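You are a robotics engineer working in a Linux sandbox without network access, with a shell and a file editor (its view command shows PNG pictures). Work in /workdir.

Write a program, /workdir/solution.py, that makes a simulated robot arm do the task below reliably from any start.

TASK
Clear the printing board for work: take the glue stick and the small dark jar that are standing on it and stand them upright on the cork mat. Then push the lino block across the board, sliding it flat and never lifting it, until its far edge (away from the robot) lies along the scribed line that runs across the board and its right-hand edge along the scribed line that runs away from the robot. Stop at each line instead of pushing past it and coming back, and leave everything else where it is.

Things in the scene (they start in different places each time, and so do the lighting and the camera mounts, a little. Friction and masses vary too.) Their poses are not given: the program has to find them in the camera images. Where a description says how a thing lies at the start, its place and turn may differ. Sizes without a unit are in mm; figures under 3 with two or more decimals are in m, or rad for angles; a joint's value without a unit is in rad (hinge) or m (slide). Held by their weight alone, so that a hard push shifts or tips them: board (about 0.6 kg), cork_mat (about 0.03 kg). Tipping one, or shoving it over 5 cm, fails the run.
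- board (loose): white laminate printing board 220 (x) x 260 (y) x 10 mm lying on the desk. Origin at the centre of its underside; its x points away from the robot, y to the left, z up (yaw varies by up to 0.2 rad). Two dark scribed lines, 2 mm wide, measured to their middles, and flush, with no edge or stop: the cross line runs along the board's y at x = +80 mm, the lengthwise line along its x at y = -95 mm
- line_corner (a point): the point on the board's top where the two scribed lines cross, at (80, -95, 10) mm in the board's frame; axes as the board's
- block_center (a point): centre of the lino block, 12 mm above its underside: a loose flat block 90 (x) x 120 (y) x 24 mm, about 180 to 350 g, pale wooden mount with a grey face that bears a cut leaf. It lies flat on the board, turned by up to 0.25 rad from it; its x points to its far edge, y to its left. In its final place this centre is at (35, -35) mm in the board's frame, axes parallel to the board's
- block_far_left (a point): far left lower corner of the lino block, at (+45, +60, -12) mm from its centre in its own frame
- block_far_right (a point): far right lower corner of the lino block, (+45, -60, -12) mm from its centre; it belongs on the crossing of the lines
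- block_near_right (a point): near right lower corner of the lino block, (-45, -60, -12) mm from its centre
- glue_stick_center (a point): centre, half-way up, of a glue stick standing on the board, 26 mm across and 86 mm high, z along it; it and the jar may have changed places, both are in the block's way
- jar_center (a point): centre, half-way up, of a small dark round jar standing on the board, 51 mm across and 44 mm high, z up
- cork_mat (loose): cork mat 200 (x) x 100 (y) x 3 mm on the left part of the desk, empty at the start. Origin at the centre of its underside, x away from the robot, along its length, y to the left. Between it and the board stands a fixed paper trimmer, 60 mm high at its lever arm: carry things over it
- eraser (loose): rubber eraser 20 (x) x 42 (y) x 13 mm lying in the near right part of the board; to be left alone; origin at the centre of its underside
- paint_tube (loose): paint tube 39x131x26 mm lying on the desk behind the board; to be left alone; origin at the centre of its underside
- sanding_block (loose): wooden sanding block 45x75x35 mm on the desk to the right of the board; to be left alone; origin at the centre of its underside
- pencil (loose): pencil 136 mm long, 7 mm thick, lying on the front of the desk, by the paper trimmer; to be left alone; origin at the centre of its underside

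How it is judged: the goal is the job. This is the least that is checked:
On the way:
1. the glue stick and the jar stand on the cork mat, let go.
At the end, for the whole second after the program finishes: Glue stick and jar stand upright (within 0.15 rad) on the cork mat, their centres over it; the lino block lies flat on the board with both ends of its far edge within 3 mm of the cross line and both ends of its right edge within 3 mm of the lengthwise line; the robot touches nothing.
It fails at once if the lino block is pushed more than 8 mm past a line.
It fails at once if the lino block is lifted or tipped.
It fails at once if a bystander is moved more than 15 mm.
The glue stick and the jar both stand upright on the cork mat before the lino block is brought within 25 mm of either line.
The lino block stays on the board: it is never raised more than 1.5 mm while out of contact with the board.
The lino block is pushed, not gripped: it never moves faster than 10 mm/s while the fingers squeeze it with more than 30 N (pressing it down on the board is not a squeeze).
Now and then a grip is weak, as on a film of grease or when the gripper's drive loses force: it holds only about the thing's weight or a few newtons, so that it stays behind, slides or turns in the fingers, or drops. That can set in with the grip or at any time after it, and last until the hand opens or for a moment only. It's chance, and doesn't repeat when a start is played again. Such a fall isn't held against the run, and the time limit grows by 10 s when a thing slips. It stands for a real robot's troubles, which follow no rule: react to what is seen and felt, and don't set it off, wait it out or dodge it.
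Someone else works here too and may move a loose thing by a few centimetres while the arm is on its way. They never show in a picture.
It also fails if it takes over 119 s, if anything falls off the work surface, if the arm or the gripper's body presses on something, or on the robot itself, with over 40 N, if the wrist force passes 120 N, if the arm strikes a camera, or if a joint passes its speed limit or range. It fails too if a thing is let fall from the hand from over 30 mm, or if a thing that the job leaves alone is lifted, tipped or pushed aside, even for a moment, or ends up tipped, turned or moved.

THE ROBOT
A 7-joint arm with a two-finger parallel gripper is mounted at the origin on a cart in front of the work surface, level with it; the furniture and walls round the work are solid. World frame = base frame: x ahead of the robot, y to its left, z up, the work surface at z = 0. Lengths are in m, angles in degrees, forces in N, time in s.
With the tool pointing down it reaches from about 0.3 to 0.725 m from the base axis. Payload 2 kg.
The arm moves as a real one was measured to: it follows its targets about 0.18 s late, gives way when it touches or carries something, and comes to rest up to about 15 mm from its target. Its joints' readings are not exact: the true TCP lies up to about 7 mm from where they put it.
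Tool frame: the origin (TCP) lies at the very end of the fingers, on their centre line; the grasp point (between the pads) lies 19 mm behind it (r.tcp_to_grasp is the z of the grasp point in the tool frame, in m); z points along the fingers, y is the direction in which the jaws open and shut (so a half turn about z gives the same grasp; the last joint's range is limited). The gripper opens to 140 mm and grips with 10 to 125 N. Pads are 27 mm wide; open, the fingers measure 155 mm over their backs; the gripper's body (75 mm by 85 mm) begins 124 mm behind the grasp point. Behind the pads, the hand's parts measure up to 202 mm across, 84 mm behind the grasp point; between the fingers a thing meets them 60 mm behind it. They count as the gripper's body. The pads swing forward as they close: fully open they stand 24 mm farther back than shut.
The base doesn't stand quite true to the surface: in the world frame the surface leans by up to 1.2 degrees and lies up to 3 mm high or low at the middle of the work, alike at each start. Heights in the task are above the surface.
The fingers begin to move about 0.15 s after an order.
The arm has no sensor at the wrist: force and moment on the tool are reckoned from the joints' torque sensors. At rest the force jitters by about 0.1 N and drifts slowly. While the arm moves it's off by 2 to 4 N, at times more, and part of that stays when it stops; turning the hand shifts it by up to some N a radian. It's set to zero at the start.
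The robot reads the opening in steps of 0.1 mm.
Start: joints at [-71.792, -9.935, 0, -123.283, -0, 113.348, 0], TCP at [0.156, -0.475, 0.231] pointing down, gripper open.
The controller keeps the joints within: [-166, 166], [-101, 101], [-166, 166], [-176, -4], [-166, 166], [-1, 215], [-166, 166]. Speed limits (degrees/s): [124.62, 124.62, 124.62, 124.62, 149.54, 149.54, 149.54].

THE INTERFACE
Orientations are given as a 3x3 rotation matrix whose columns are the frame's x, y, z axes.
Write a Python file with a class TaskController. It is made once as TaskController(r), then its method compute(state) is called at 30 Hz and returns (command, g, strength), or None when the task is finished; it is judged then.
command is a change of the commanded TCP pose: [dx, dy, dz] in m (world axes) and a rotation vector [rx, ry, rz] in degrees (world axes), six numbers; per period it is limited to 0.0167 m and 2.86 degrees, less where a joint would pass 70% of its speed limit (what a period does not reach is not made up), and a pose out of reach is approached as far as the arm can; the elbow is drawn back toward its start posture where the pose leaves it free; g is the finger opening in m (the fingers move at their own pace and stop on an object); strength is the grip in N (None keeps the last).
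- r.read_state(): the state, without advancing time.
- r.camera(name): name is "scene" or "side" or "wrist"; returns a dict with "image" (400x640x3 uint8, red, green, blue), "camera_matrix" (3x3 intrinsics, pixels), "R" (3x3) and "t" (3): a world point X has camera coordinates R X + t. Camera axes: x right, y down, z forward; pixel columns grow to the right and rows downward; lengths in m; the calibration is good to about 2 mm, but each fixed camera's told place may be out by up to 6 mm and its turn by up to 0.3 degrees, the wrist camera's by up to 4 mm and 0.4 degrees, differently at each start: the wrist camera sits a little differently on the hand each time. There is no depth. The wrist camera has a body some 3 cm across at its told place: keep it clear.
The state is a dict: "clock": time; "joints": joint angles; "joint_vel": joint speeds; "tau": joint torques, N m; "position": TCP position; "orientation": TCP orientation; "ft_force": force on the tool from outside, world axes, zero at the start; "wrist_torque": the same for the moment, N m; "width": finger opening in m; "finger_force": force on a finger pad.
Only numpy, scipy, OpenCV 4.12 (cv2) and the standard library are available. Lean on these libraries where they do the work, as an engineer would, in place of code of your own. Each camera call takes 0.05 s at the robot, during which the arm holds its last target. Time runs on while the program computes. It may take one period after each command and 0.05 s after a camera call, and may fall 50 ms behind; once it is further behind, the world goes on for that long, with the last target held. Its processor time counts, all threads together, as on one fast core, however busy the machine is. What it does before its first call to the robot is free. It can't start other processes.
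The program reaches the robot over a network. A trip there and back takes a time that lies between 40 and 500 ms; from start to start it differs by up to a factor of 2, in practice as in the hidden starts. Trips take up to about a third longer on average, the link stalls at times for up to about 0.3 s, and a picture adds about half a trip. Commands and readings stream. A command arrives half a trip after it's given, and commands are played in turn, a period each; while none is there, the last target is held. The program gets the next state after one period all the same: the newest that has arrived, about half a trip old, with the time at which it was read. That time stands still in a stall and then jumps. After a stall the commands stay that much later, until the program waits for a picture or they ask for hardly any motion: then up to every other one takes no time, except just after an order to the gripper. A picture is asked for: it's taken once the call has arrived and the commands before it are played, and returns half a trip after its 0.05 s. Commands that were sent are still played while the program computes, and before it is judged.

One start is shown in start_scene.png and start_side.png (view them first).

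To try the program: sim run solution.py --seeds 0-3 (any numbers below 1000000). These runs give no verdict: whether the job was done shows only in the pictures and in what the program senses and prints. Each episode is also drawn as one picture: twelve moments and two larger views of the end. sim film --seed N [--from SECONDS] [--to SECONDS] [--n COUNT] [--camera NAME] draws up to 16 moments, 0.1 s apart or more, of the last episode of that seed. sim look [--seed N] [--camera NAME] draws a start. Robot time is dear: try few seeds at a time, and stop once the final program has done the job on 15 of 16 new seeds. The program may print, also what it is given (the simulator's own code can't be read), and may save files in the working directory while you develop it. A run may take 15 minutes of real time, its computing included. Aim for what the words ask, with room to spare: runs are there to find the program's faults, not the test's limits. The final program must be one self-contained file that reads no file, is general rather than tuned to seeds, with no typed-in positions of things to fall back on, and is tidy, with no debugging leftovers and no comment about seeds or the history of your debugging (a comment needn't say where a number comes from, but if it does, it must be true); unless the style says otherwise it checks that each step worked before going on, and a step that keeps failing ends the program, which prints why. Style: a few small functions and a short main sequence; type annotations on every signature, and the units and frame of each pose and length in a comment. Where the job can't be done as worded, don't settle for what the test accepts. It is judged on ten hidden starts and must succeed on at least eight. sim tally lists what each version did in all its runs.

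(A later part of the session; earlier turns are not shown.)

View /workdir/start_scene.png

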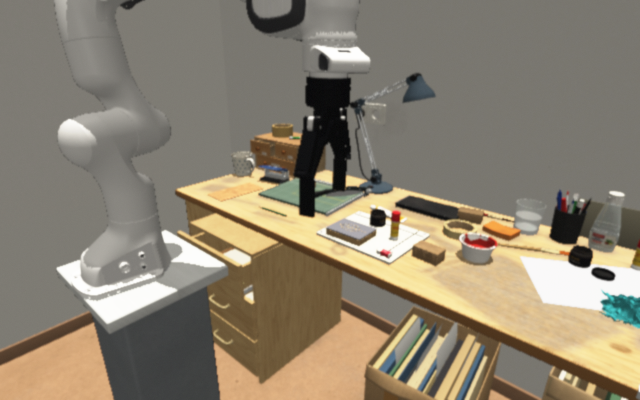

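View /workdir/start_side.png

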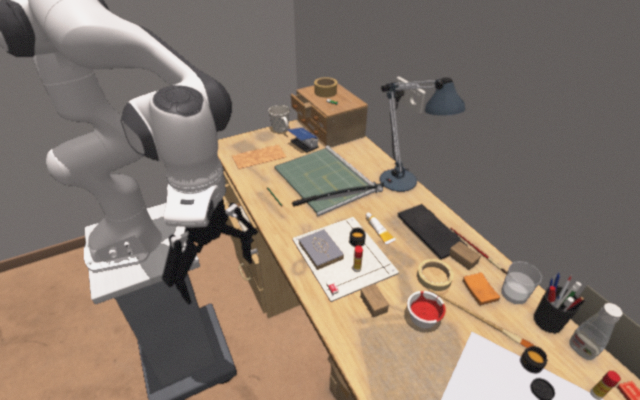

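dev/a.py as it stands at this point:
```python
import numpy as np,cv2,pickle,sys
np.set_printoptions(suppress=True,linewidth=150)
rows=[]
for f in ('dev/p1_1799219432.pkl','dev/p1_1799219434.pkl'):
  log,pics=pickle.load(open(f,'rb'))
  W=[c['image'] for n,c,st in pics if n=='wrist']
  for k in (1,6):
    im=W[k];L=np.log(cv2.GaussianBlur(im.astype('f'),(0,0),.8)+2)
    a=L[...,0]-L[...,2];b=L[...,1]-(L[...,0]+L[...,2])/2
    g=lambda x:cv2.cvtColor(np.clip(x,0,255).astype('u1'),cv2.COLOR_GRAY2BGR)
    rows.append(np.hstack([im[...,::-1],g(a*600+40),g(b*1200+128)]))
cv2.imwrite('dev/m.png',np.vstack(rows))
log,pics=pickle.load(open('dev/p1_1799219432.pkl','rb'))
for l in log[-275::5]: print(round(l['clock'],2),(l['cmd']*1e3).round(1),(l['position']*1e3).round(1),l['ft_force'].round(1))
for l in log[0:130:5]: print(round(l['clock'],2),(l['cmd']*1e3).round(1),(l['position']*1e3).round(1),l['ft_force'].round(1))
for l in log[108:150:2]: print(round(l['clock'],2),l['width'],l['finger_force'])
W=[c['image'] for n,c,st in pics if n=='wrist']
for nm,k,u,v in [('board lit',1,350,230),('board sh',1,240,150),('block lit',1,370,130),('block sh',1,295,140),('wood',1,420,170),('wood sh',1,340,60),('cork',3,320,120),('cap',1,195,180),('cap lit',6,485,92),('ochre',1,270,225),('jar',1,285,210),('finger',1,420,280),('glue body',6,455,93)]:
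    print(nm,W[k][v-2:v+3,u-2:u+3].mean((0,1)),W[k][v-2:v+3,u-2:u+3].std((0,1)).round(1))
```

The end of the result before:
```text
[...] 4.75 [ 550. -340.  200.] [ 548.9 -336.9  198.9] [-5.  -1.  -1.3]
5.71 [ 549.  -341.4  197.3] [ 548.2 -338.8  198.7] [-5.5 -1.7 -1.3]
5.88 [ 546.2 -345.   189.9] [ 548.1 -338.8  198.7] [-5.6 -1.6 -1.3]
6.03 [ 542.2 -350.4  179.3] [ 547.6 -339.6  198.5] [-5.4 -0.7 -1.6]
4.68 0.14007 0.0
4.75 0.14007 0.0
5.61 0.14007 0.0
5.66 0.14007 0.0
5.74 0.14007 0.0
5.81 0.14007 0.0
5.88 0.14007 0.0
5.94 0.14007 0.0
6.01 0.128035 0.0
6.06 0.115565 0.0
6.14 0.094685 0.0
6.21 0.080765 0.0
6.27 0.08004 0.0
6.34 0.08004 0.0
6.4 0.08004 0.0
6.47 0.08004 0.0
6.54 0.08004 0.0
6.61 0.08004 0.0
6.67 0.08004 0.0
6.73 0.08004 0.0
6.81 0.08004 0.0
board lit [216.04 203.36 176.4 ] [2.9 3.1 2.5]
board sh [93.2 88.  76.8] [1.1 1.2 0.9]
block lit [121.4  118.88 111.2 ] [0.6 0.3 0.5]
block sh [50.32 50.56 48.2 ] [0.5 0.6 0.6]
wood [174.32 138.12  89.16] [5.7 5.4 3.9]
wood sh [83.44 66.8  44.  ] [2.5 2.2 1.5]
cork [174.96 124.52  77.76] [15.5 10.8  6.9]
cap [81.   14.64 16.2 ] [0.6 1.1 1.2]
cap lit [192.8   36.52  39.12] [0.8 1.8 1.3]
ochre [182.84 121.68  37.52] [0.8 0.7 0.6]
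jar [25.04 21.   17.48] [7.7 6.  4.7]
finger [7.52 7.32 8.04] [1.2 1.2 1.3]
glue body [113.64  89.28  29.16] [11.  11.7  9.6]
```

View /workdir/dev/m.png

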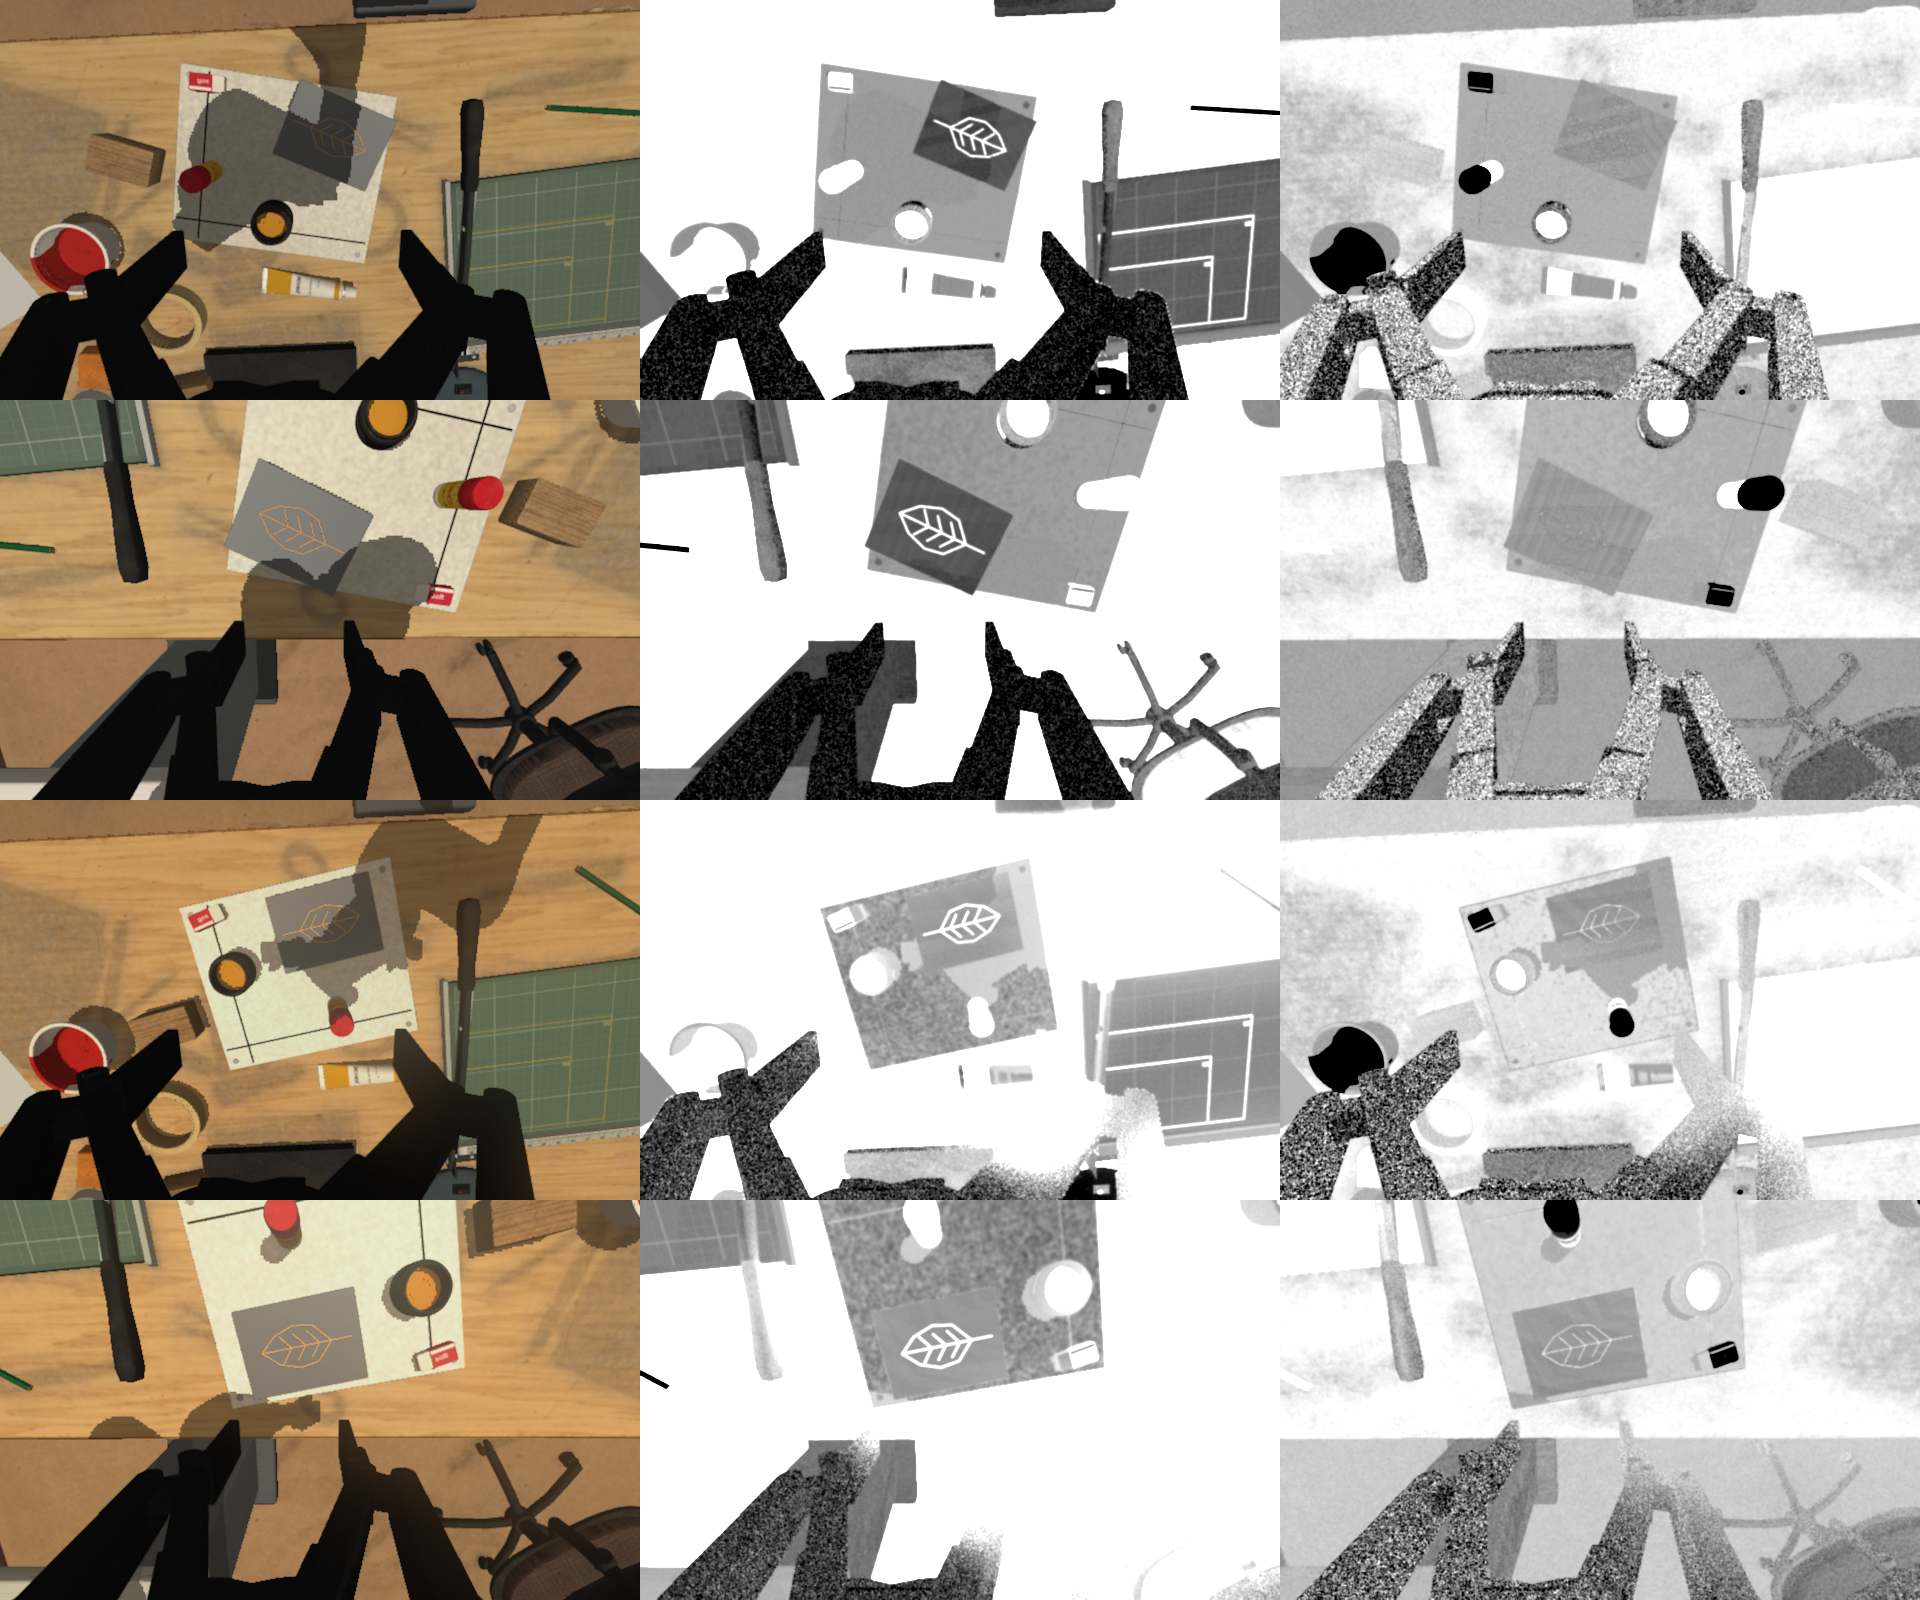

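```bash
cd /workdir; cat > dev/a.py <<'E'
import numpy as np,cv2,pickle,sys
rows=[]
for f,cs in (('dev/p1_1799219432.pkl',[(2,265,280),(6,385,50),(6,465,92),(8,245,65),(7,260,215)]),('dev/p1_1799219434.pkl',[(1,232,172),(6,420,88),(1,340,215),(2,320,200),(8,320,100)])):
  log,pics=pickle.load(open(f,'rb'))
  W=[c['image'] for n,c,st in pics if n=='wrist']
  rows.append(np.hstack([cv2.resize(W[k][v-50:v+50,u-50:u+50,::-1],None,fx=3.6,fy=3.6,interpolation=cv2.INTER_CUBIC) for k,u,v in cs]))
  S=[c['image'] for n,c,st in pics if n=='side']
rows.append(np.hstack([cv2.resize(im[...,::-1],(600,375)) for im in (W[2],W[8],W[4])]))
rows.append(np.hstack([cv2.resize(im[...,::-1],(600,375)) for im in (S[2],S[4],S[6])]))
cv2.imwrite('dev/m.png',np.vstack(rows))
d=pickle.load(open('dev/start.pkl','rb'))
P=[d[n]['camera_matrix']@np.c_[d[n]['R'],d[n]['t']] for n in ('side','scene')]
for a,b in (((445,100),(420,90)),((390,88),(357,102))):
  X=cv2.triangulatePoints(*P,np.array(a,'f'),np.array(b,'f'));print(X[:3,0]/X[3])
E
python3 dev/a.py
```

View /workdir/dev/m.png

```text
[ 0.8732977  -0.30461612  0.40479925]
[ 0.8763038  -0.05718739  0.3490875 ]
```

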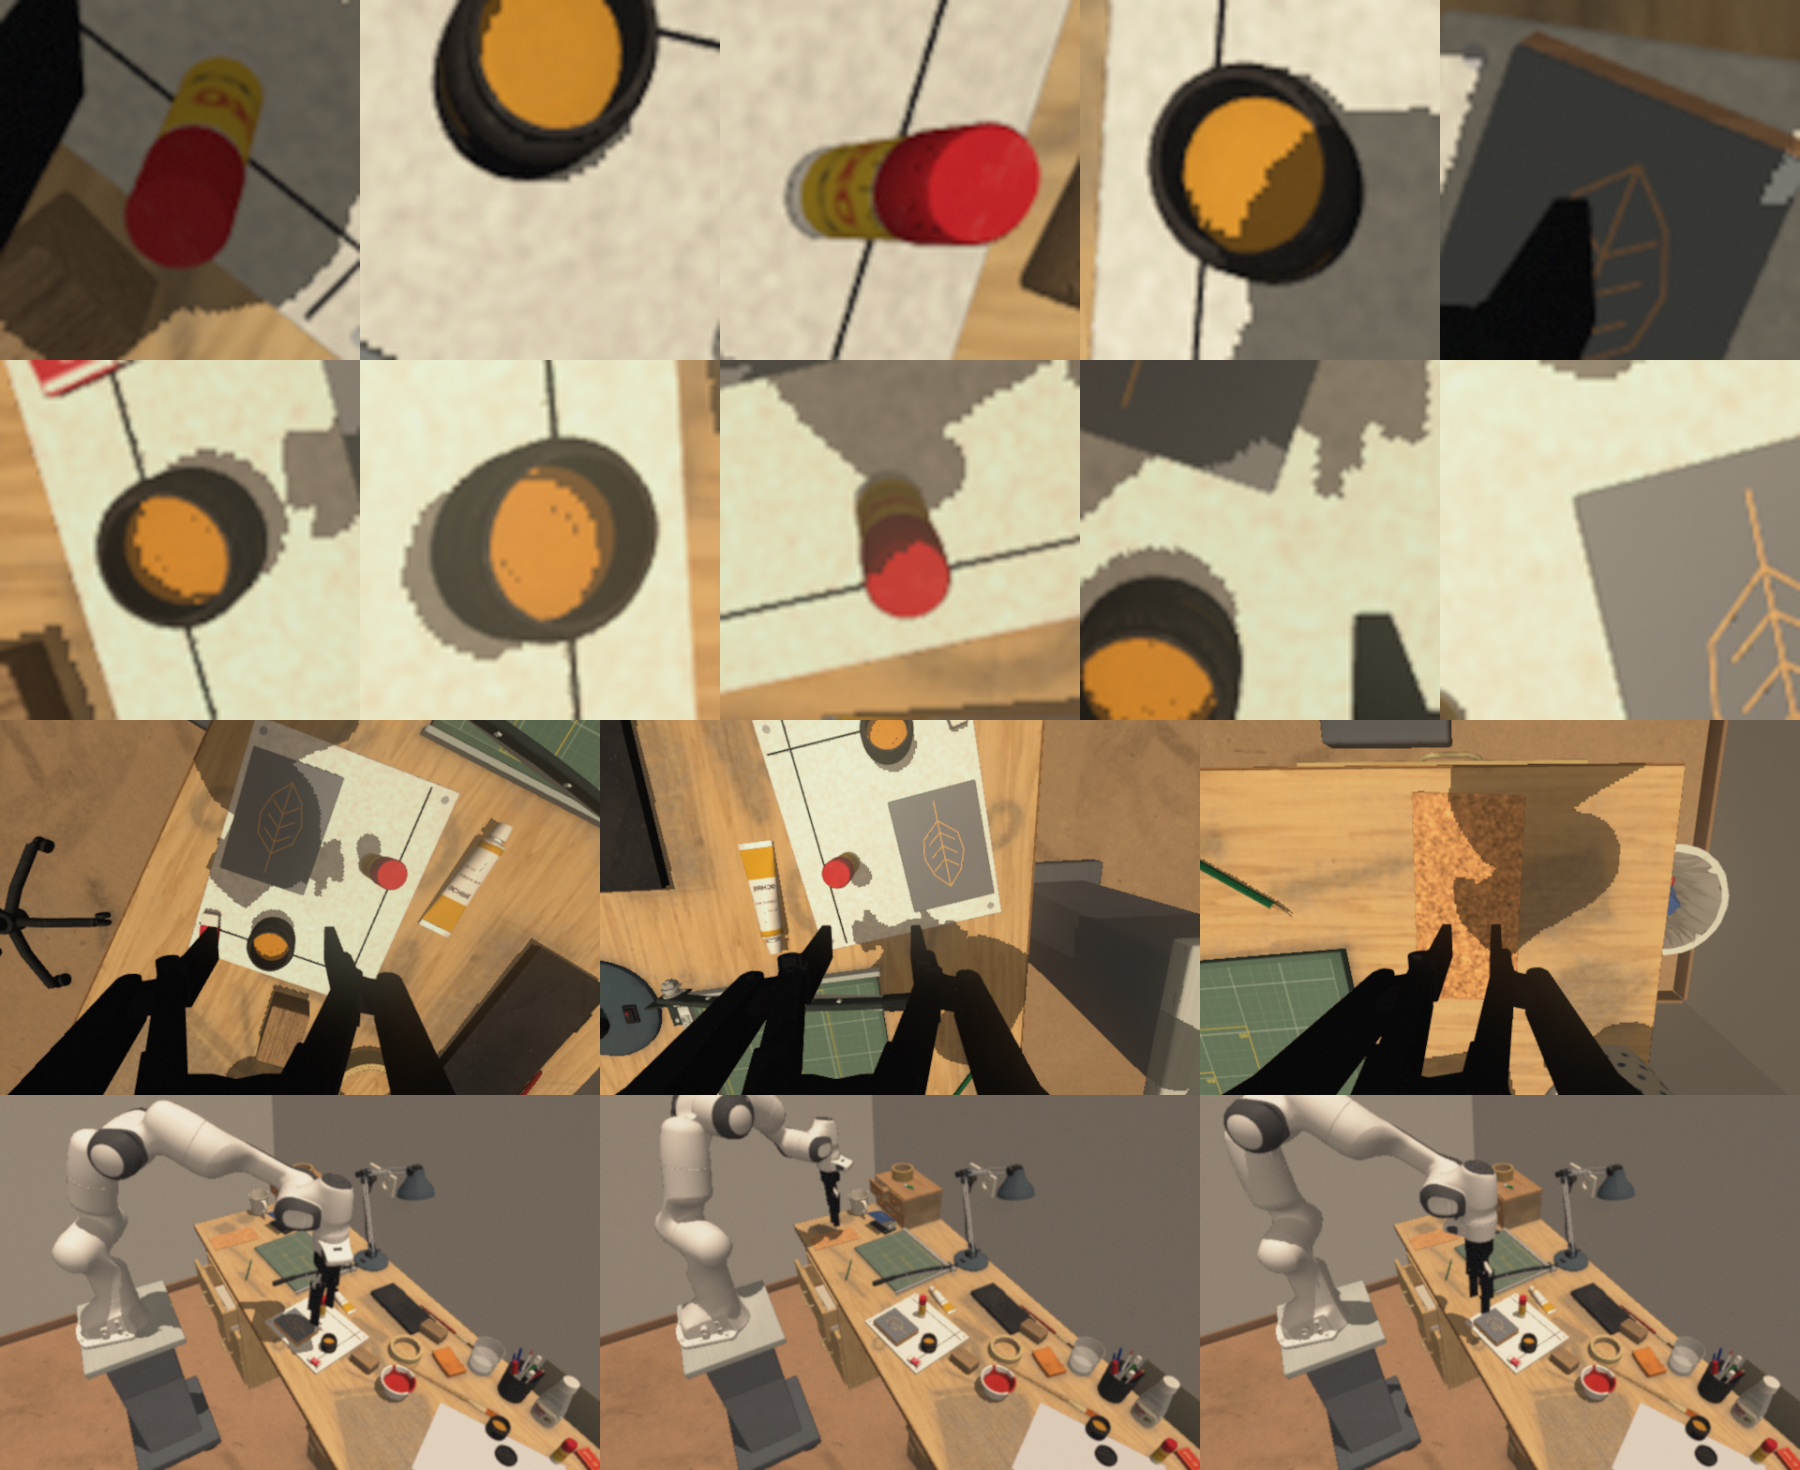

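```bash
cd /workdir; cat > dev/vision.py <<'E'
"""Clear the printing board onto the cork mat, then push the lino block to the scribed lines.

Lengths are in m, angles in rad, forces in N and times in s unless a comment says otherwise.
A pose is a 4x4 matrix in the world (robot base) frame. The frame of a thing has its origin at
the centre of its underside and z up; the hand's pose is that of the TCP.
"""
from collections import deque
from dataclasses import dataclass
from typing import Any, Callable, Generator, Optional, Sequence

import cv2
import numpy as np
from scipy.ndimage import gaussian_filter1d
from scipy.optimize import least_squares
from scipy.spatial.transform import Rotation

cv2.setNumThreads(1)

Array = np.ndarray
Feature = Callable[[Array], Array]  # RGB values -> a number that is lower on a thing than around it
Steps = Generator[Array, None, Any]  # yields one arm command per control period


class StepFailed(Exception):
    """A step of the job did not work; the message says why."""


# ---------------------------------------------------------------- geometry

def pose_at(position: Sequence[float], yaw: float = 0.0, pitch: float = 0.0) -> Array:
    """Pose at a position, turned by yaw about z and then by pitch about its own y."""
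    pose = np.eye(4)
    pose[:3, :3] = Rotation.from_euler("ZY", [yaw, pitch]).as_matrix()
    pose[:3, 3] = position
    return pose


def moved(pose: Array, change: Sequence[float]) -> Array:
    """Pose after a shift and a turn about its origin: [dx, dy, dz, rx, ry, rz], world axes."""
    result = pose.copy()
    result[:3, :3] = cv2.Rodrigues(np.array(change[3:], float))[0] @ pose[:3, :3]
    result[:3, 3] += change[:3]
    return result


def change_between(start: Array, end: Array) -> Array:
    """The change for which moved(start, change) is end."""
    turn = Rotation.from_matrix(end[:3, :3] @ start[:3, :3].T).as_rotvec()
    return np.r_[end[:3, 3] - start[:3, 3], turn]


def to_world(pose: Array, points: Any) -> Array:
    """Points given in the frame of a pose, in the world frame."""
    return np.asarray(points) @ pose[:3, :3].T + pose[:3, 3]


def to_local(pose: Array, points: Any) -> Array:
    """World points in the frame of a pose."""
    return (np.asarray(points) - pose[:3, 3]) @ pose[:3, :3]


def yaw_of(pose: Array) -> float:
    """Heading of a pose, taken from its y axis so that pitching does not change it."""
    return float(np.arctan2(-pose[0, 1], pose[1, 1]))


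def box(size: Array, heights: Sequence[float]) -> Array:
    """Corners of a size[0] x size[1] rectangle at each height, in the thing's frame."""
    return np.array([[x * size[0] / 2, y * size[1] / 2, z] for z in heights
                     for x, y in ((1, 1), (-1, 1), (-1, -1), (1, -1))])


def cylinder(radius: float, heights: Sequence[float]) -> Array:
    """Points on a circle at each height, in the thing's frame."""
    angles = np.linspace(0, 2 * np.pi, 24, endpoint=False)
    return np.array([[radius * np.cos(a), radius * np.sin(a), z] for z in heights for a in angles])


# ---------------------------------------------------------------- pictures

class View:
    """One picture with its calibration. Pixels are (column, row); points are in the world frame."""

    def __init__(self, shot: dict) -> None:
        self.rgb = shot["image"].astype(np.float32)
        self.matrix = shot["camera_matrix"] @ np.c_[shot["R"], shot["t"]]
        self.eye = -shot["R"].T @ shot["t"]

    def project(self, points: Array) -> Array:
        scaled = points @ self.matrix[:, :3].T + self.matrix[:, 3]
        return scaled[..., :2] / scaled[..., 2:]

    def point_at(self, pixel: Array, height: float) -> Array:
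        """The point at world z = height that is seen at a pixel."""
        ray = np.linalg.solve(self.matrix[:, :3], [*pixel, 1.0])
        return self.eye + ray * (height - self.eye[2]) / ray[2]

    def shows(self, pixels: Array) -> Array:
        return np.all((pixels > 3) & (pixels < np.array(self.rgb.shape[1::-1]) - 4), axis=-1)


def sample(image: Array, pixels: Array) -> Array:
    """Image values at a 2-D array of pixels."""
    return cv2.remap(image, pixels.astype(np.float32), None, cv2.INTER_LINEAR,
                     borderMode=cv2.BORDER_REPLICATE)


# Ratios of colours hardly change in a shadow. The 8 counts added keep down the noise of black.
def warmth(rgb: Array) -> Array:
    return np.log((rgb[..., 0] + 8) / (rgb[..., 2] + 8))


def greenness(rgb: Array) -> Array:
    return np.log((rgb[..., 1] + 8) / (rgb[..., 0] + 8))


def lightness(rgb: Array) -> Array:
    return np.log(rgb[..., 1] + 8)


@dataclass(frozen=True, eq=False)
class Model:
    """How a thing shows in a picture."""
    corners: Array  # in the thing's frame; the convex hull of their pixels is the outline
    feature: Feature
    contrast: float  # the step in the feature that makes a clear edge
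    plain: bool = False  # evenly coloured: the outline is the first edge met from the inside
    lines: tuple = ()  # the two ends of each dark line on it, in the thing's frame


BOARD_SIZE = np.array([0.220, 0.260, 0.010])
BLOCK_SIZE = np.array([0.090, 0.120, 0.024])
MAT_SIZE = np.array([0.200, 0.100, 0.003])
LINE_CORNER = np.array([0.080, -0.095, 0.010])  # board frame
BLOCK_GOAL = LINE_CORNER + [-BLOCK_SIZE[0] / 2, BLOCK_SIZE[1] / 2, 0]  # board frame

BOARD = Model(box(BOARD_SIZE, [0, BOARD_SIZE[2]]), warmth, 0.2, lines=(
    (LINE_CORNER + [0, -0.02, 0], LINE_CORNER + [0, 0.21, 0]),
    (LINE_CORNER + [-0.17, 0, 0], LINE_CORNER + [0.015, 0, 0])))
BLOCK = Model(box(BLOCK_SIZE, [BLOCK_SIZE[2]]), lightness, 0.15, plain=True)
MAT = Model(box(MAT_SIZE, [MAT_SIZE[2]]), greenness, 0.06)
GLUE_CAP = Model(cylinder(0.013, [0.058, 0.086]), greenness, 0.3)
JAR_WALL = Model(cylinder(0.025, [0.003, 0.043]), lightness, 0.4)

# Spread of a first guess about the true pose: [x, y, z, rx, ry, rz], world axes; 0 holds it fixed.
FREE = np.array([0.02, 0.02, 0.01, 0.01, 0.01, 0.1])
LEVEL = np.array([0.02, 0.02, 0.003, 0, 0, 0.1])
SLIDING = np.array([0.02, 0.02, 0, 0, 0, 0.1])
STANDING = np.array([0.02, 0.02, 0, 0, 0, 0])


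def along(view: View, pose: Array, segments: Sequence, spacing: float) -> tuple[Array, Array]:
    """Points (thing's frame) about spacing px apart on segments, and their normals in the picture."""
    points, normals = [], []
    for start, end in segments:
        run = np.diff(view.project(to_world(pose, [start, end])), axis=0)[0]
        length = np.linalg.norm(run) + 1e-9
        count = int(np.clip(length / spacing, 1, 200))
        points.append(np.linspace(start, end, 2 * count + 1)[1::2])
        normals.append(np.tile([run[1] / length, -run[0] / length], (count, 1)))
    return np.vstack(points), np.vstack(normals)


def outline(view: View, model: Model, pose: Array, spacing: float) -> tuple[Array, Array]:
    """Points (thing's frame) on the outline of a thing and their outward normals in the picture."""
    pixels = view.project(to_world(pose, model.corners)).astype(np.float32)
    hull = model.corners[cv2.convexHull(pixels, returnPoints=False).ravel()]
    return along(view, pose, list(zip(hull, np.roll(hull, -1, axis=0))), spacing)


def search(view: View, model: Model, guess: Array, reach: Sequence[float], step: float,
           turns: Sequence[float]) -> Array:
    """The pose whose outline best lies on edges, among shifts within +-reach (world x, y) and turns."""
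    blur = max(1.0, 0.6 * step * abs(view.matrix[:2, :3]).max() / np.linalg.norm(view.eye - guess[:3, 3]))
    smooth = cv2.GaussianBlur(model.feature(view.rgb), (0, 0), blur)
    slope = cv2.merge(np.gradient(smooth)[::-1]) * (2.5 * blur / model.contrast)
    shifts = np.mgrid[-reach[0]:reach[0]:step, -reach[1]:reach[1]:step, 0:1].reshape(3, -1).T
    found = []
    for turn in turns:
        pose = moved(guess, [0, 0, 0, 0, 0, turn])
        points, normals = outline(view, model, pose, 6 * blur)
        pixels = view.project(to_world(pose, points) + shifts[:, None])
        rise = np.einsum("spk,pk->sp", sample(slope, pixels), normals) * view.shows(pixels)
        score = np.clip(abs(rise) if model.plain else rise, -0.5, 1).mean(axis=1)
        found.append((score.max(), moved(pose, [*shifts[score.argmax()], 0, 0, 0])))
    return max(found, key=lambda pair: pair[0])[1]


def find_edges(view: View, model: Model, pixels: Array, normals: Array, reach: float,
               line: bool) -> Array:
    """How far (px) along each normal the edge or the dark line lies; NaN where there is none."""
    offsets = np.arange(-reach - 2, reach + 2.1, 0.5)
    across = pixels[:, None] + offsets[:, None] * normals[:, None]
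    tangents = normals[:, None, ::-1] * [1, -1]
    rgb = np.mean([sample(view.rgb, across + k * tangents) for k in (-1, 0, 1)], axis=0)
    if line:
        strength = gaussian_filter1d(lightness(rgb), 2, axis=1, order=2, mode="nearest") * 40
    elif model.plain:
        slope = gaussian_filter1d(rgb, 1, axis=1, order=1, mode="nearest")
        strength = np.linalg.norm(slope, axis=2) * 8 / (rgb[:, :1, 1] + 8) / model.contrast
    else:
        strength = gaussian_filter1d(model.feature(rgb), 1.5, axis=1, order=1, mode="nearest") * 10 / model.contrast
    before, middle, after = strength[:, 3:-5], strength[:, 4:-4], strength[:, 5:-3]
    peaks = (middle > 1) & (middle >= before) & (middle > after)
    best = np.arange(len(pixels)), np.argmax(peaks if model.plain else peaks * middle, axis=1)
    fraction = (before - after)[best] / np.minimum(2 * (before - 2 * middle + after)[best], -1e-9)
    return np.where(peaks[best] & view.shows(pixels), offsets[4:-4][best[1]] + 0.5 * fraction, np.nan)


def snap(view: View, model: Model, guess: Array, spread: Array) -> tuple[Array, float]:
    """Fit a thing's outline and lines to the picture: its pose, and the share of them that match."""
    pose, free = guess, spread > 0
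    scale = np.diag(spread)[:, free]
    weights = np.zeros(free.sum())
    for reach in (7, 3, 2):
        parts = [(*outline(view, model, pose, 4), False)]
        if model.lines:
            parts.append((*along(view, pose, model.lines, 2), True))
        points, normals = (np.vstack([part[k] for part in parts]) for k in (0, 1))
        offsets = np.concatenate([find_edges(view, model, view.project(to_world(pose, p)), n, reach, line)
                                  for p, n, line in parts])
        pixels, seen = view.project(to_world(pose, points)), np.isfinite(offsets)

        def misfit(trial: Array) -> Array:
            shift = view.project(to_world(moved(guess, scale @ trial), points)) - pixels
            return np.r_[(np.sum(shift * normals, axis=1) - offsets)[seen], trial]

        fit = least_squares(misfit, weights, loss="cauchy", f_scale=reach / 4, max_nfev=12, ftol=1e-4)
        weights, pose = fit.x, moved(guess, scale @ fit.x)
    return pose, np.sum(abs(fit.fun[:seen.sum()]) < 1) / len(points)
E
cat > dev/t1.py <<'E'
import sys,pickle,time; sys.path.insert(0,'dev')
from vision import *
np.set_printoptions(suppress=True,linewidth=170,precision=1)
def draw(im,v,m,p,col,s=1):
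    pts=outline(v,m,p,5)[0]
    if m.lines: pts=np.vstack([pts,along(v,p,m.lines,5)[0]])
    for u in v.project(to_world(p,pts)): cv2.circle(im,tuple(int(x) for x in (u+.5)*s*16-8),12,col,-1,cv2.LINE_AA,4)
def pp(p): return str(np.r_[p[:3,3]*1e3,np.degrees(Rotation.from_matrix(p[:3,:3]).as_euler('xyz'))])
ims=[]
for f in ('dev/p1_1799219432.pkl','dev/p1_1799219434.pkl'):
    log,pics=pickle.load(open(f,'rb'))
    v=View(pics[0][1]);t=time.time()
    b=search(v,BOARD,pose_at([.53,0,0]),(.15,.55),.008,np.linspace(-.2,.2,5))
    m=search(v,MAT,pose_at([.53,.3,0]),(.15,.3),.006,np.linspace(-.2,.2,5))
    print('side',pp(b),pp(m),time.time()-t)
    im=pics[0][1]['image'][...,::-1].copy();draw(im,v,BOARD,b,(255,0,0));draw(im,v,MAT,m,(255,0,0));ims.append(im)
    W=[c for n,c,st in pics if n=='wrist']
    for k in range(1,9):
        v=View(W[k]);im=W[k]['image'][...,::-1].copy();t=time.time()
        if k in(3,4,5):
            m=search(v,MAT,m,(.05,.05),.004,np.linspace(-.2,.2,9));m,q=snap(v,MAT,m,LEVEL);print(k,'mat',pp(m),round(q,2),time.time()-t);draw(im,v,MAT,m,(255,0,0))
        else:
            b=search(v,BOARD,b,(.05,.05),.005,np.linspace(-.15,.15,7));b,q=snap(v,BOARD,b,FREE)
            g=b@pose_at([0,0,.01]) if k==1 else b@rel
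            l=search(v,BLOCK,g,(.1,.1) if k==1 else (.04,.04),.003,np.linspace(-.3,.3,11));l,ql=snap(v,BLOCK,l,SLIDING)
            rel=np.linalg.inv(b)@l;rel[2,3]=.01
            l2,_=snap(v,BLOCK,l,np.array([.02,.02,.02,0,0,.1]))
            print(k,'board',pp(b),round(q,2),'block',pp(rel),round(ql,2),'dz',round((l2[2,3]-l[2,3])*1e3,1),round(time.time()-t,3))
            draw(im,v,BOARD,b,(255,0,0));draw(im,v,BLOCK,l,(0,0,255))
        if k in (1,4,6,7,8): ims.append(im)
cv2.imwrite('dev/m.png',np.vstack([np.hstack(ims[i:i+3]) for i in range(0,len(ims),3)]))
E
python3 dev/t1.py
```

View /workdir/dev/m.png

```text
side [ 524.  -358.     0.     0.     0.   -11.5] [488.  318.    0.    0.    0.    5.7] 0.18689250946044922
1 board [ 534.7 -369.6    5.9   -0.3   -1.4   -9.8] 0.88 block [-52.   60.4  10.   -0.4   0.  -14.2] 0.92 dz -2.6 0.356
2 board [ 532.  -370.7    5.6   -0.5   -1.    -9.8] 0.82 block [-52.1  60.6  10.   -0.4   0.  -14.2] 0.99 dz -0.4 0.147
3 mat [504.1 322.2   1.    0.    0.    6.5] 1.0 0.05106711387634277
4 mat [503.5 322.9   0.6   0.    0.    6.5] 0.84 0.05978035926818848
5 mat [503.9 323.    1.6   0.    0.    6.6] 0.95 0.04577350616455078
6 board [ 531.5 -366.3    6.4    0.8   -1.3   -9.9] 0.58 block [-53.4  61.4  10.   -0.4   0.  -14.3] 0.65 dz -5.2 0.135
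7 board [ 534.9 -371.2    5.7   -0.4   -1.    -9.9] 0.54 block [-51.9  61.4  10.   -0.4   0.  -14.3] 0.82 dz -0.2 0.112
8 board [ 535.4 -366.4    4.9   -0.2   -1.    -9.8] 0.45 block [-52.3  60.2  10.   -0.4   0.  -14.2] 0.92 dz -0.2 0.107
side [ 532.  -334.     0.     0.     0.    11.5] [482. 276.   0.   0.   0.   0.] 0.23859691619873047
1 board [ 537.3 -338.4    4.6   -0.7   -1.1   11.6] 0.9 block [-52.1  38.8  10.    0.   -0.    1.1] 0.94 dz -1.6 0.31
2 board [ 532.2 -337.9    4.4   -0.8   -0.5   11.6] 0.74 block [-52.3  38.9  10.    0.   -0.    1. ] 0.9 dz -0.8 0.117
3 mat [493.  284.6   0.8   0.    0.   -0.9] 0.98 0.04499030113220215
4 mat [492.5 284.9   1.    0.    0.   -0.9] 0.82 0.04812359809875488
5 mat [492.6 285.5   1.9   0.    0.   -0.9] 0.97 0.04756617546081543
6 board [ 534.7 -329.3    4.8    0.1   -1.2   11.5] 0.51 block [-51.8  39.4  10.    0.   -0.    1.1] 0.97 dz -0.3 0.134
7 board [ 535.  -336.2    4.5   -1.    -1.1   11.6] 0.66 block [-52.3  38.8  10.    0.   -0.    1.1] 0.82 dz -2.1 0.116
8 board [ 541.3 -333.2    4.4   -0.6   -1.1   11.5] 0.68 block [-52.   39.   10.    0.   -0.    1.1] 1.0 dz -0.1 0.137
```

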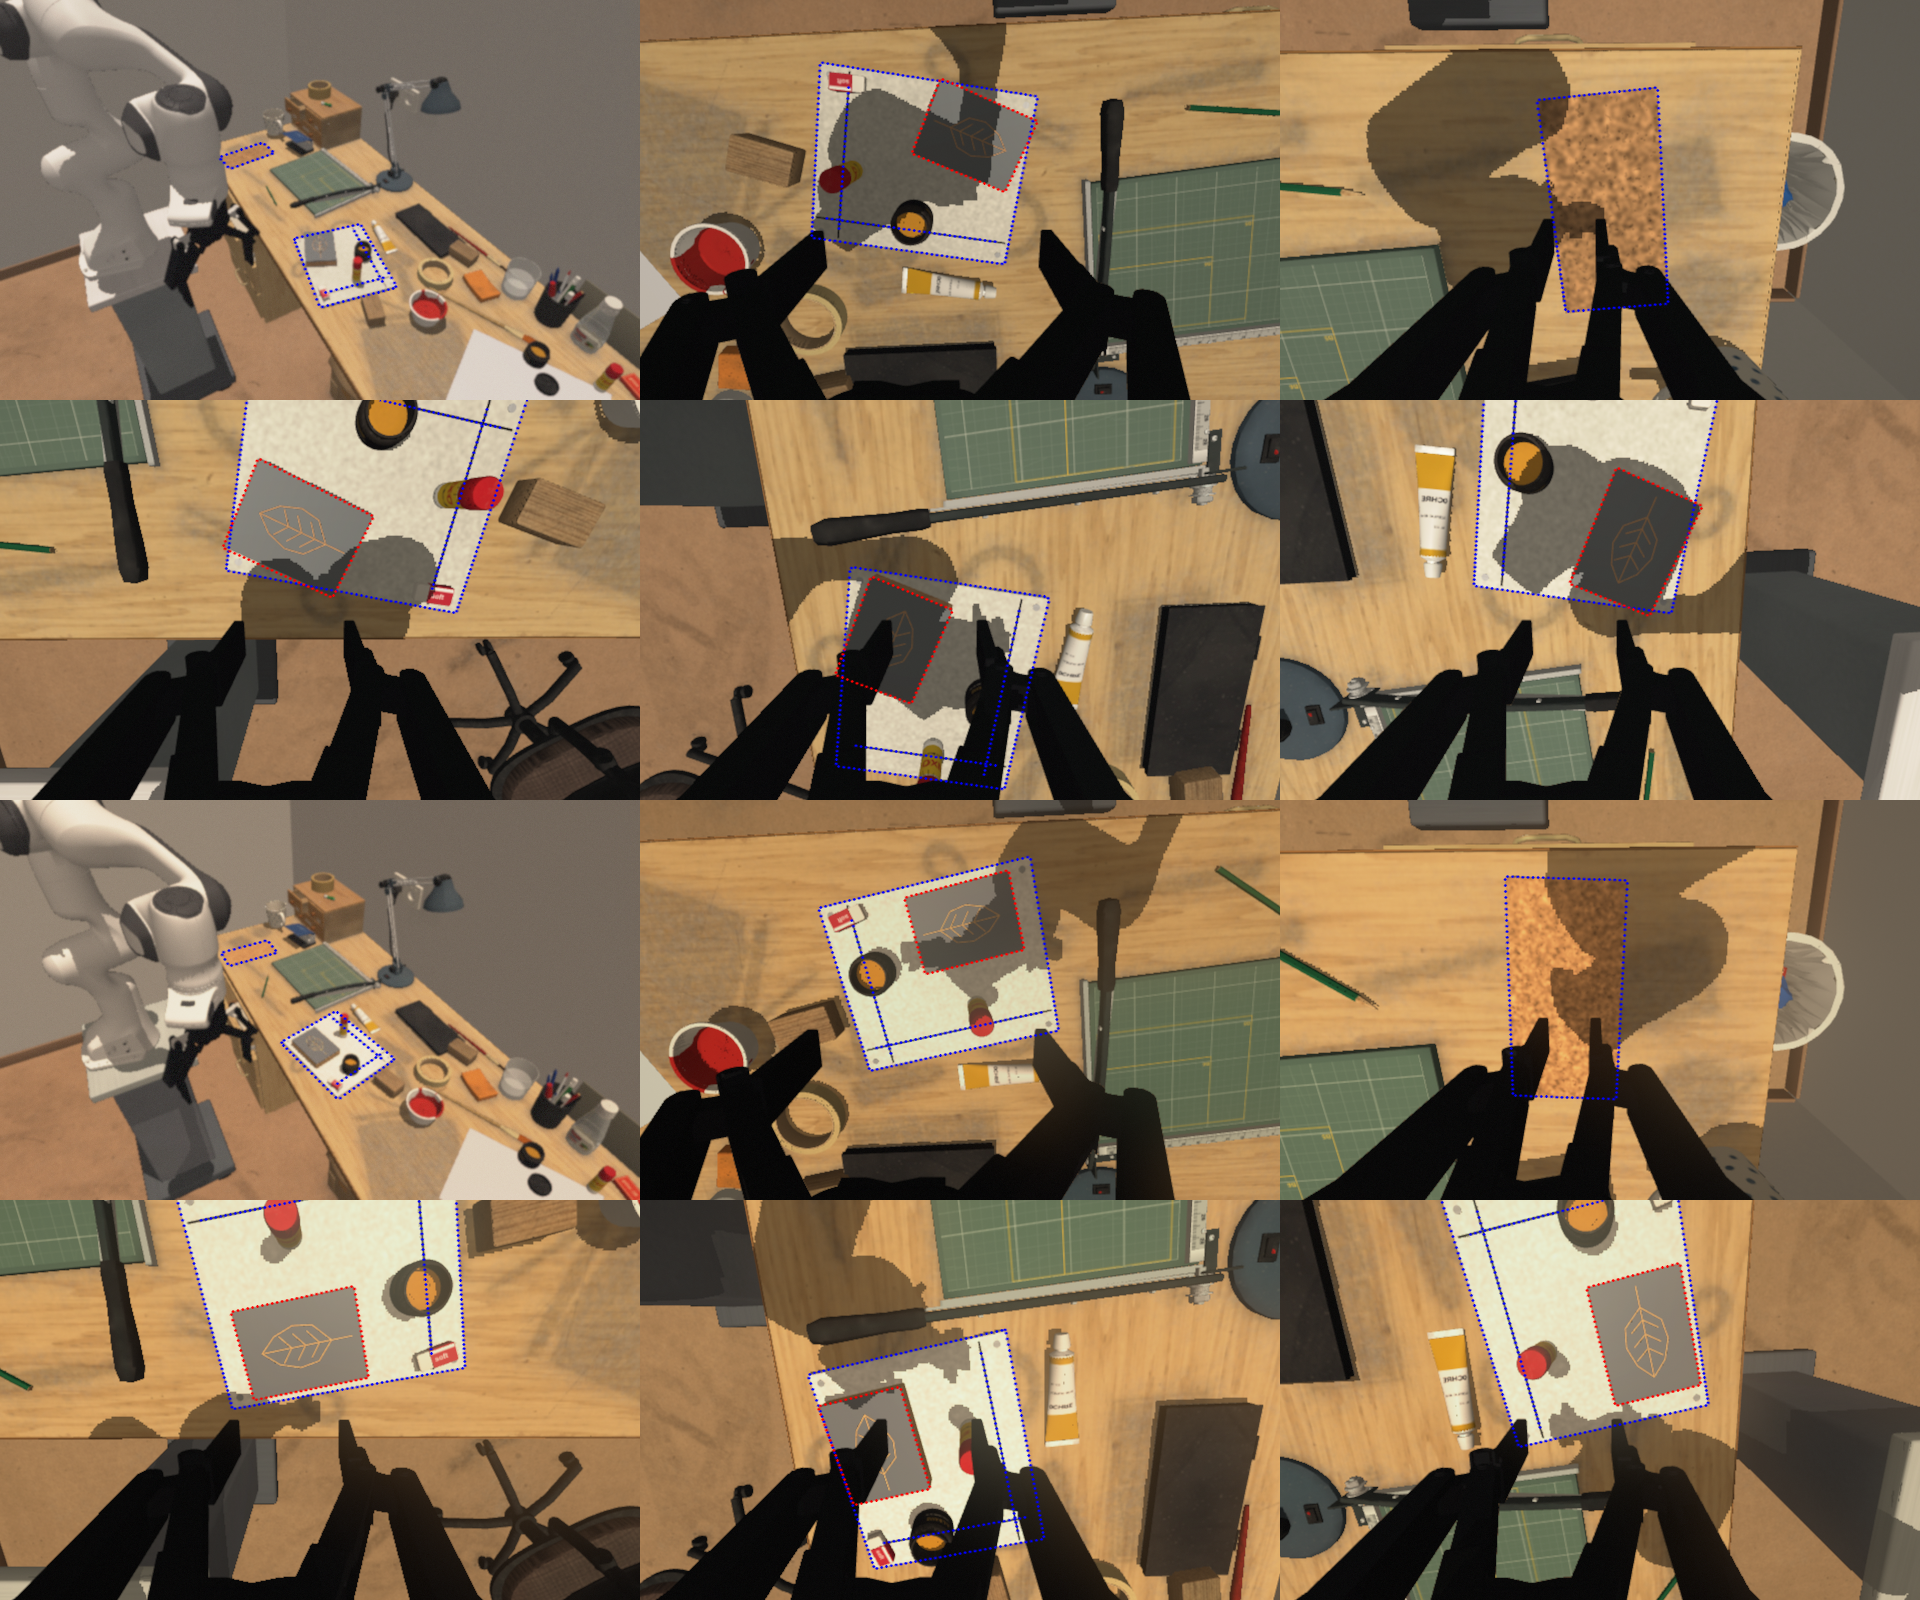

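```bash
cd /workdir; cat > dev/t2.py <<'E'
exec(open('dev/t1.py').read().split('ims=[]')[0])
log,pics=pickle.load(open('dev/p1_1799219432.pkl','rb'))
W=[c for n,c,st in pics if n=='wrist']
v=View(W[6]);b,q=snap(v,BOARD,pose_at([.5315,-.3663,.006],-.172),FREE)
l,ql=snap(v,BLOCK,b@pose_at([-.052,.0604,.01],-.248),SLIDING)
im=cv2.resize(W[6]['image'][...,::-1],None,fx=7,fy=7,interpolation=cv2.INTER_NEAREST)
p,n=outline(v,BLOCK,l,4);u=v.project(to_world(l,p));o=find_edges(v,BLOCK,u,n,3,False)
for a,c in zip(u,u+n*o[:,None]):
    cv2.circle(im,tuple(((a+.5)*7).astype(int)),2,(255,0,0),-1)
    if np.isfinite(c[0]):cv2.circle(im,tuple(((c+.5)*7).astype(int)),2,(0,0,255),-1)
cv2.imwrite('dev/m.png',im[45*7:210*7,210*7:390*7])
def blobs(mask,least):
    n,_,st,c=cv2.connectedComponentsWithStats(mask.astype('u1'));return [c[i] for i in range(1,n) if st[i,4]>least]
for f in ('dev/p1_1799219432.pkl','dev/p1_1799219434.pkl'):
    log,pics=pickle.load(open(f,'rb'));W=[c for n,c,st in pics if n=='wrist']
    for k in (1,2,6,8):
        v=View(W[k]);g=greenness(v.rgb);w=warmth(v.rgb)
        for nm,M,mask,h in (('cap',GLUE_CAP,g<-.6,.072),('jar',JAR_WALL,(w>np.median(w)+.35)&(g>-.6),.035)):
            for c in blobs(mask,80):
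                P=v.point_at(c,.015+h)-[0,0,h]
                p,q=snap(v,M,pose_at(P),STANDING)
                if q>.3:
                    p2,q2=snap(v,M,p,np.array([.02,.02,.02,0,0,0]));print(k,nm,P[:2]*1e3,p[:2,3]*1e3,round(q,2),p2[:3,3]*1e3,round(q2,2))
E
python3 dev/t2.py
```

View /workdir/dev/m.png

```text
1 cap [ 529.4 -449. ] [ 528.7 -446.5] 0.46 [ 535.3 -460.4  -15.8] 1.0
1 jar [ 594.7 -378.1] [ 592.5 -376.5] 0.61 [ 603.4 -381.7  -10.4] 0.96
2 cap [ 526.8 -451.2] [ 526.4 -448.4] 0.5 [ 529.5 -462.4   -6. ] 1.0
2 jar [ 596.6 -371.4] [ 594.  -380.1] 0.57 [ 597.5 -382.8   -1. ] 0.8
6 cap [ 525.5 -447.2] [ 524.5 -444.6] 0.47 [ 526.6 -456.8   -6.9] 1.0
6 jar [ 589.5 -375.1] [ 593.  -375.7] 0.38 [ 595.2 -377.6    1.2] 0.51
8 jar [ 594.7 -375.3] [ 593.3 -374.2] 0.59 [ 597.8 -377.1    0.3] 0.89
1 jar [ 532.3 -421.1] [ 531.4 -419.2] 0.64 [ 536.5 -426.7   -6.1] 0.96
2 cap [ 578.6 -294.9] [ 583.1 -294.6] 0.45 [ 581.  -294.7   22.3] 0.4
2 jar [ 527.5 -420.2] [ 526.7 -418.7] 0.43 [ 530.  -426.8   -1.6] 0.9
6 cap [ 579.6 -285.8] [ 583.9 -284.5] 0.43 [ 582.2 -285.1   22.8] 0.41
6 jar [ 529.2 -410.4] [ 529.8 -410.3] 0.53 [ 531.5 -415.6    1.9] 0.93
8 cap [ 585.6 -289.7] [ 581.9 -291.4] 0.54 [ 587.1 -288.3   -4.5] 1.0
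8 jar [ 536.7 -413.4] [ 537.5 -417.3] 0.4 [ 537.5 -418.1   10.5] 0.5
```

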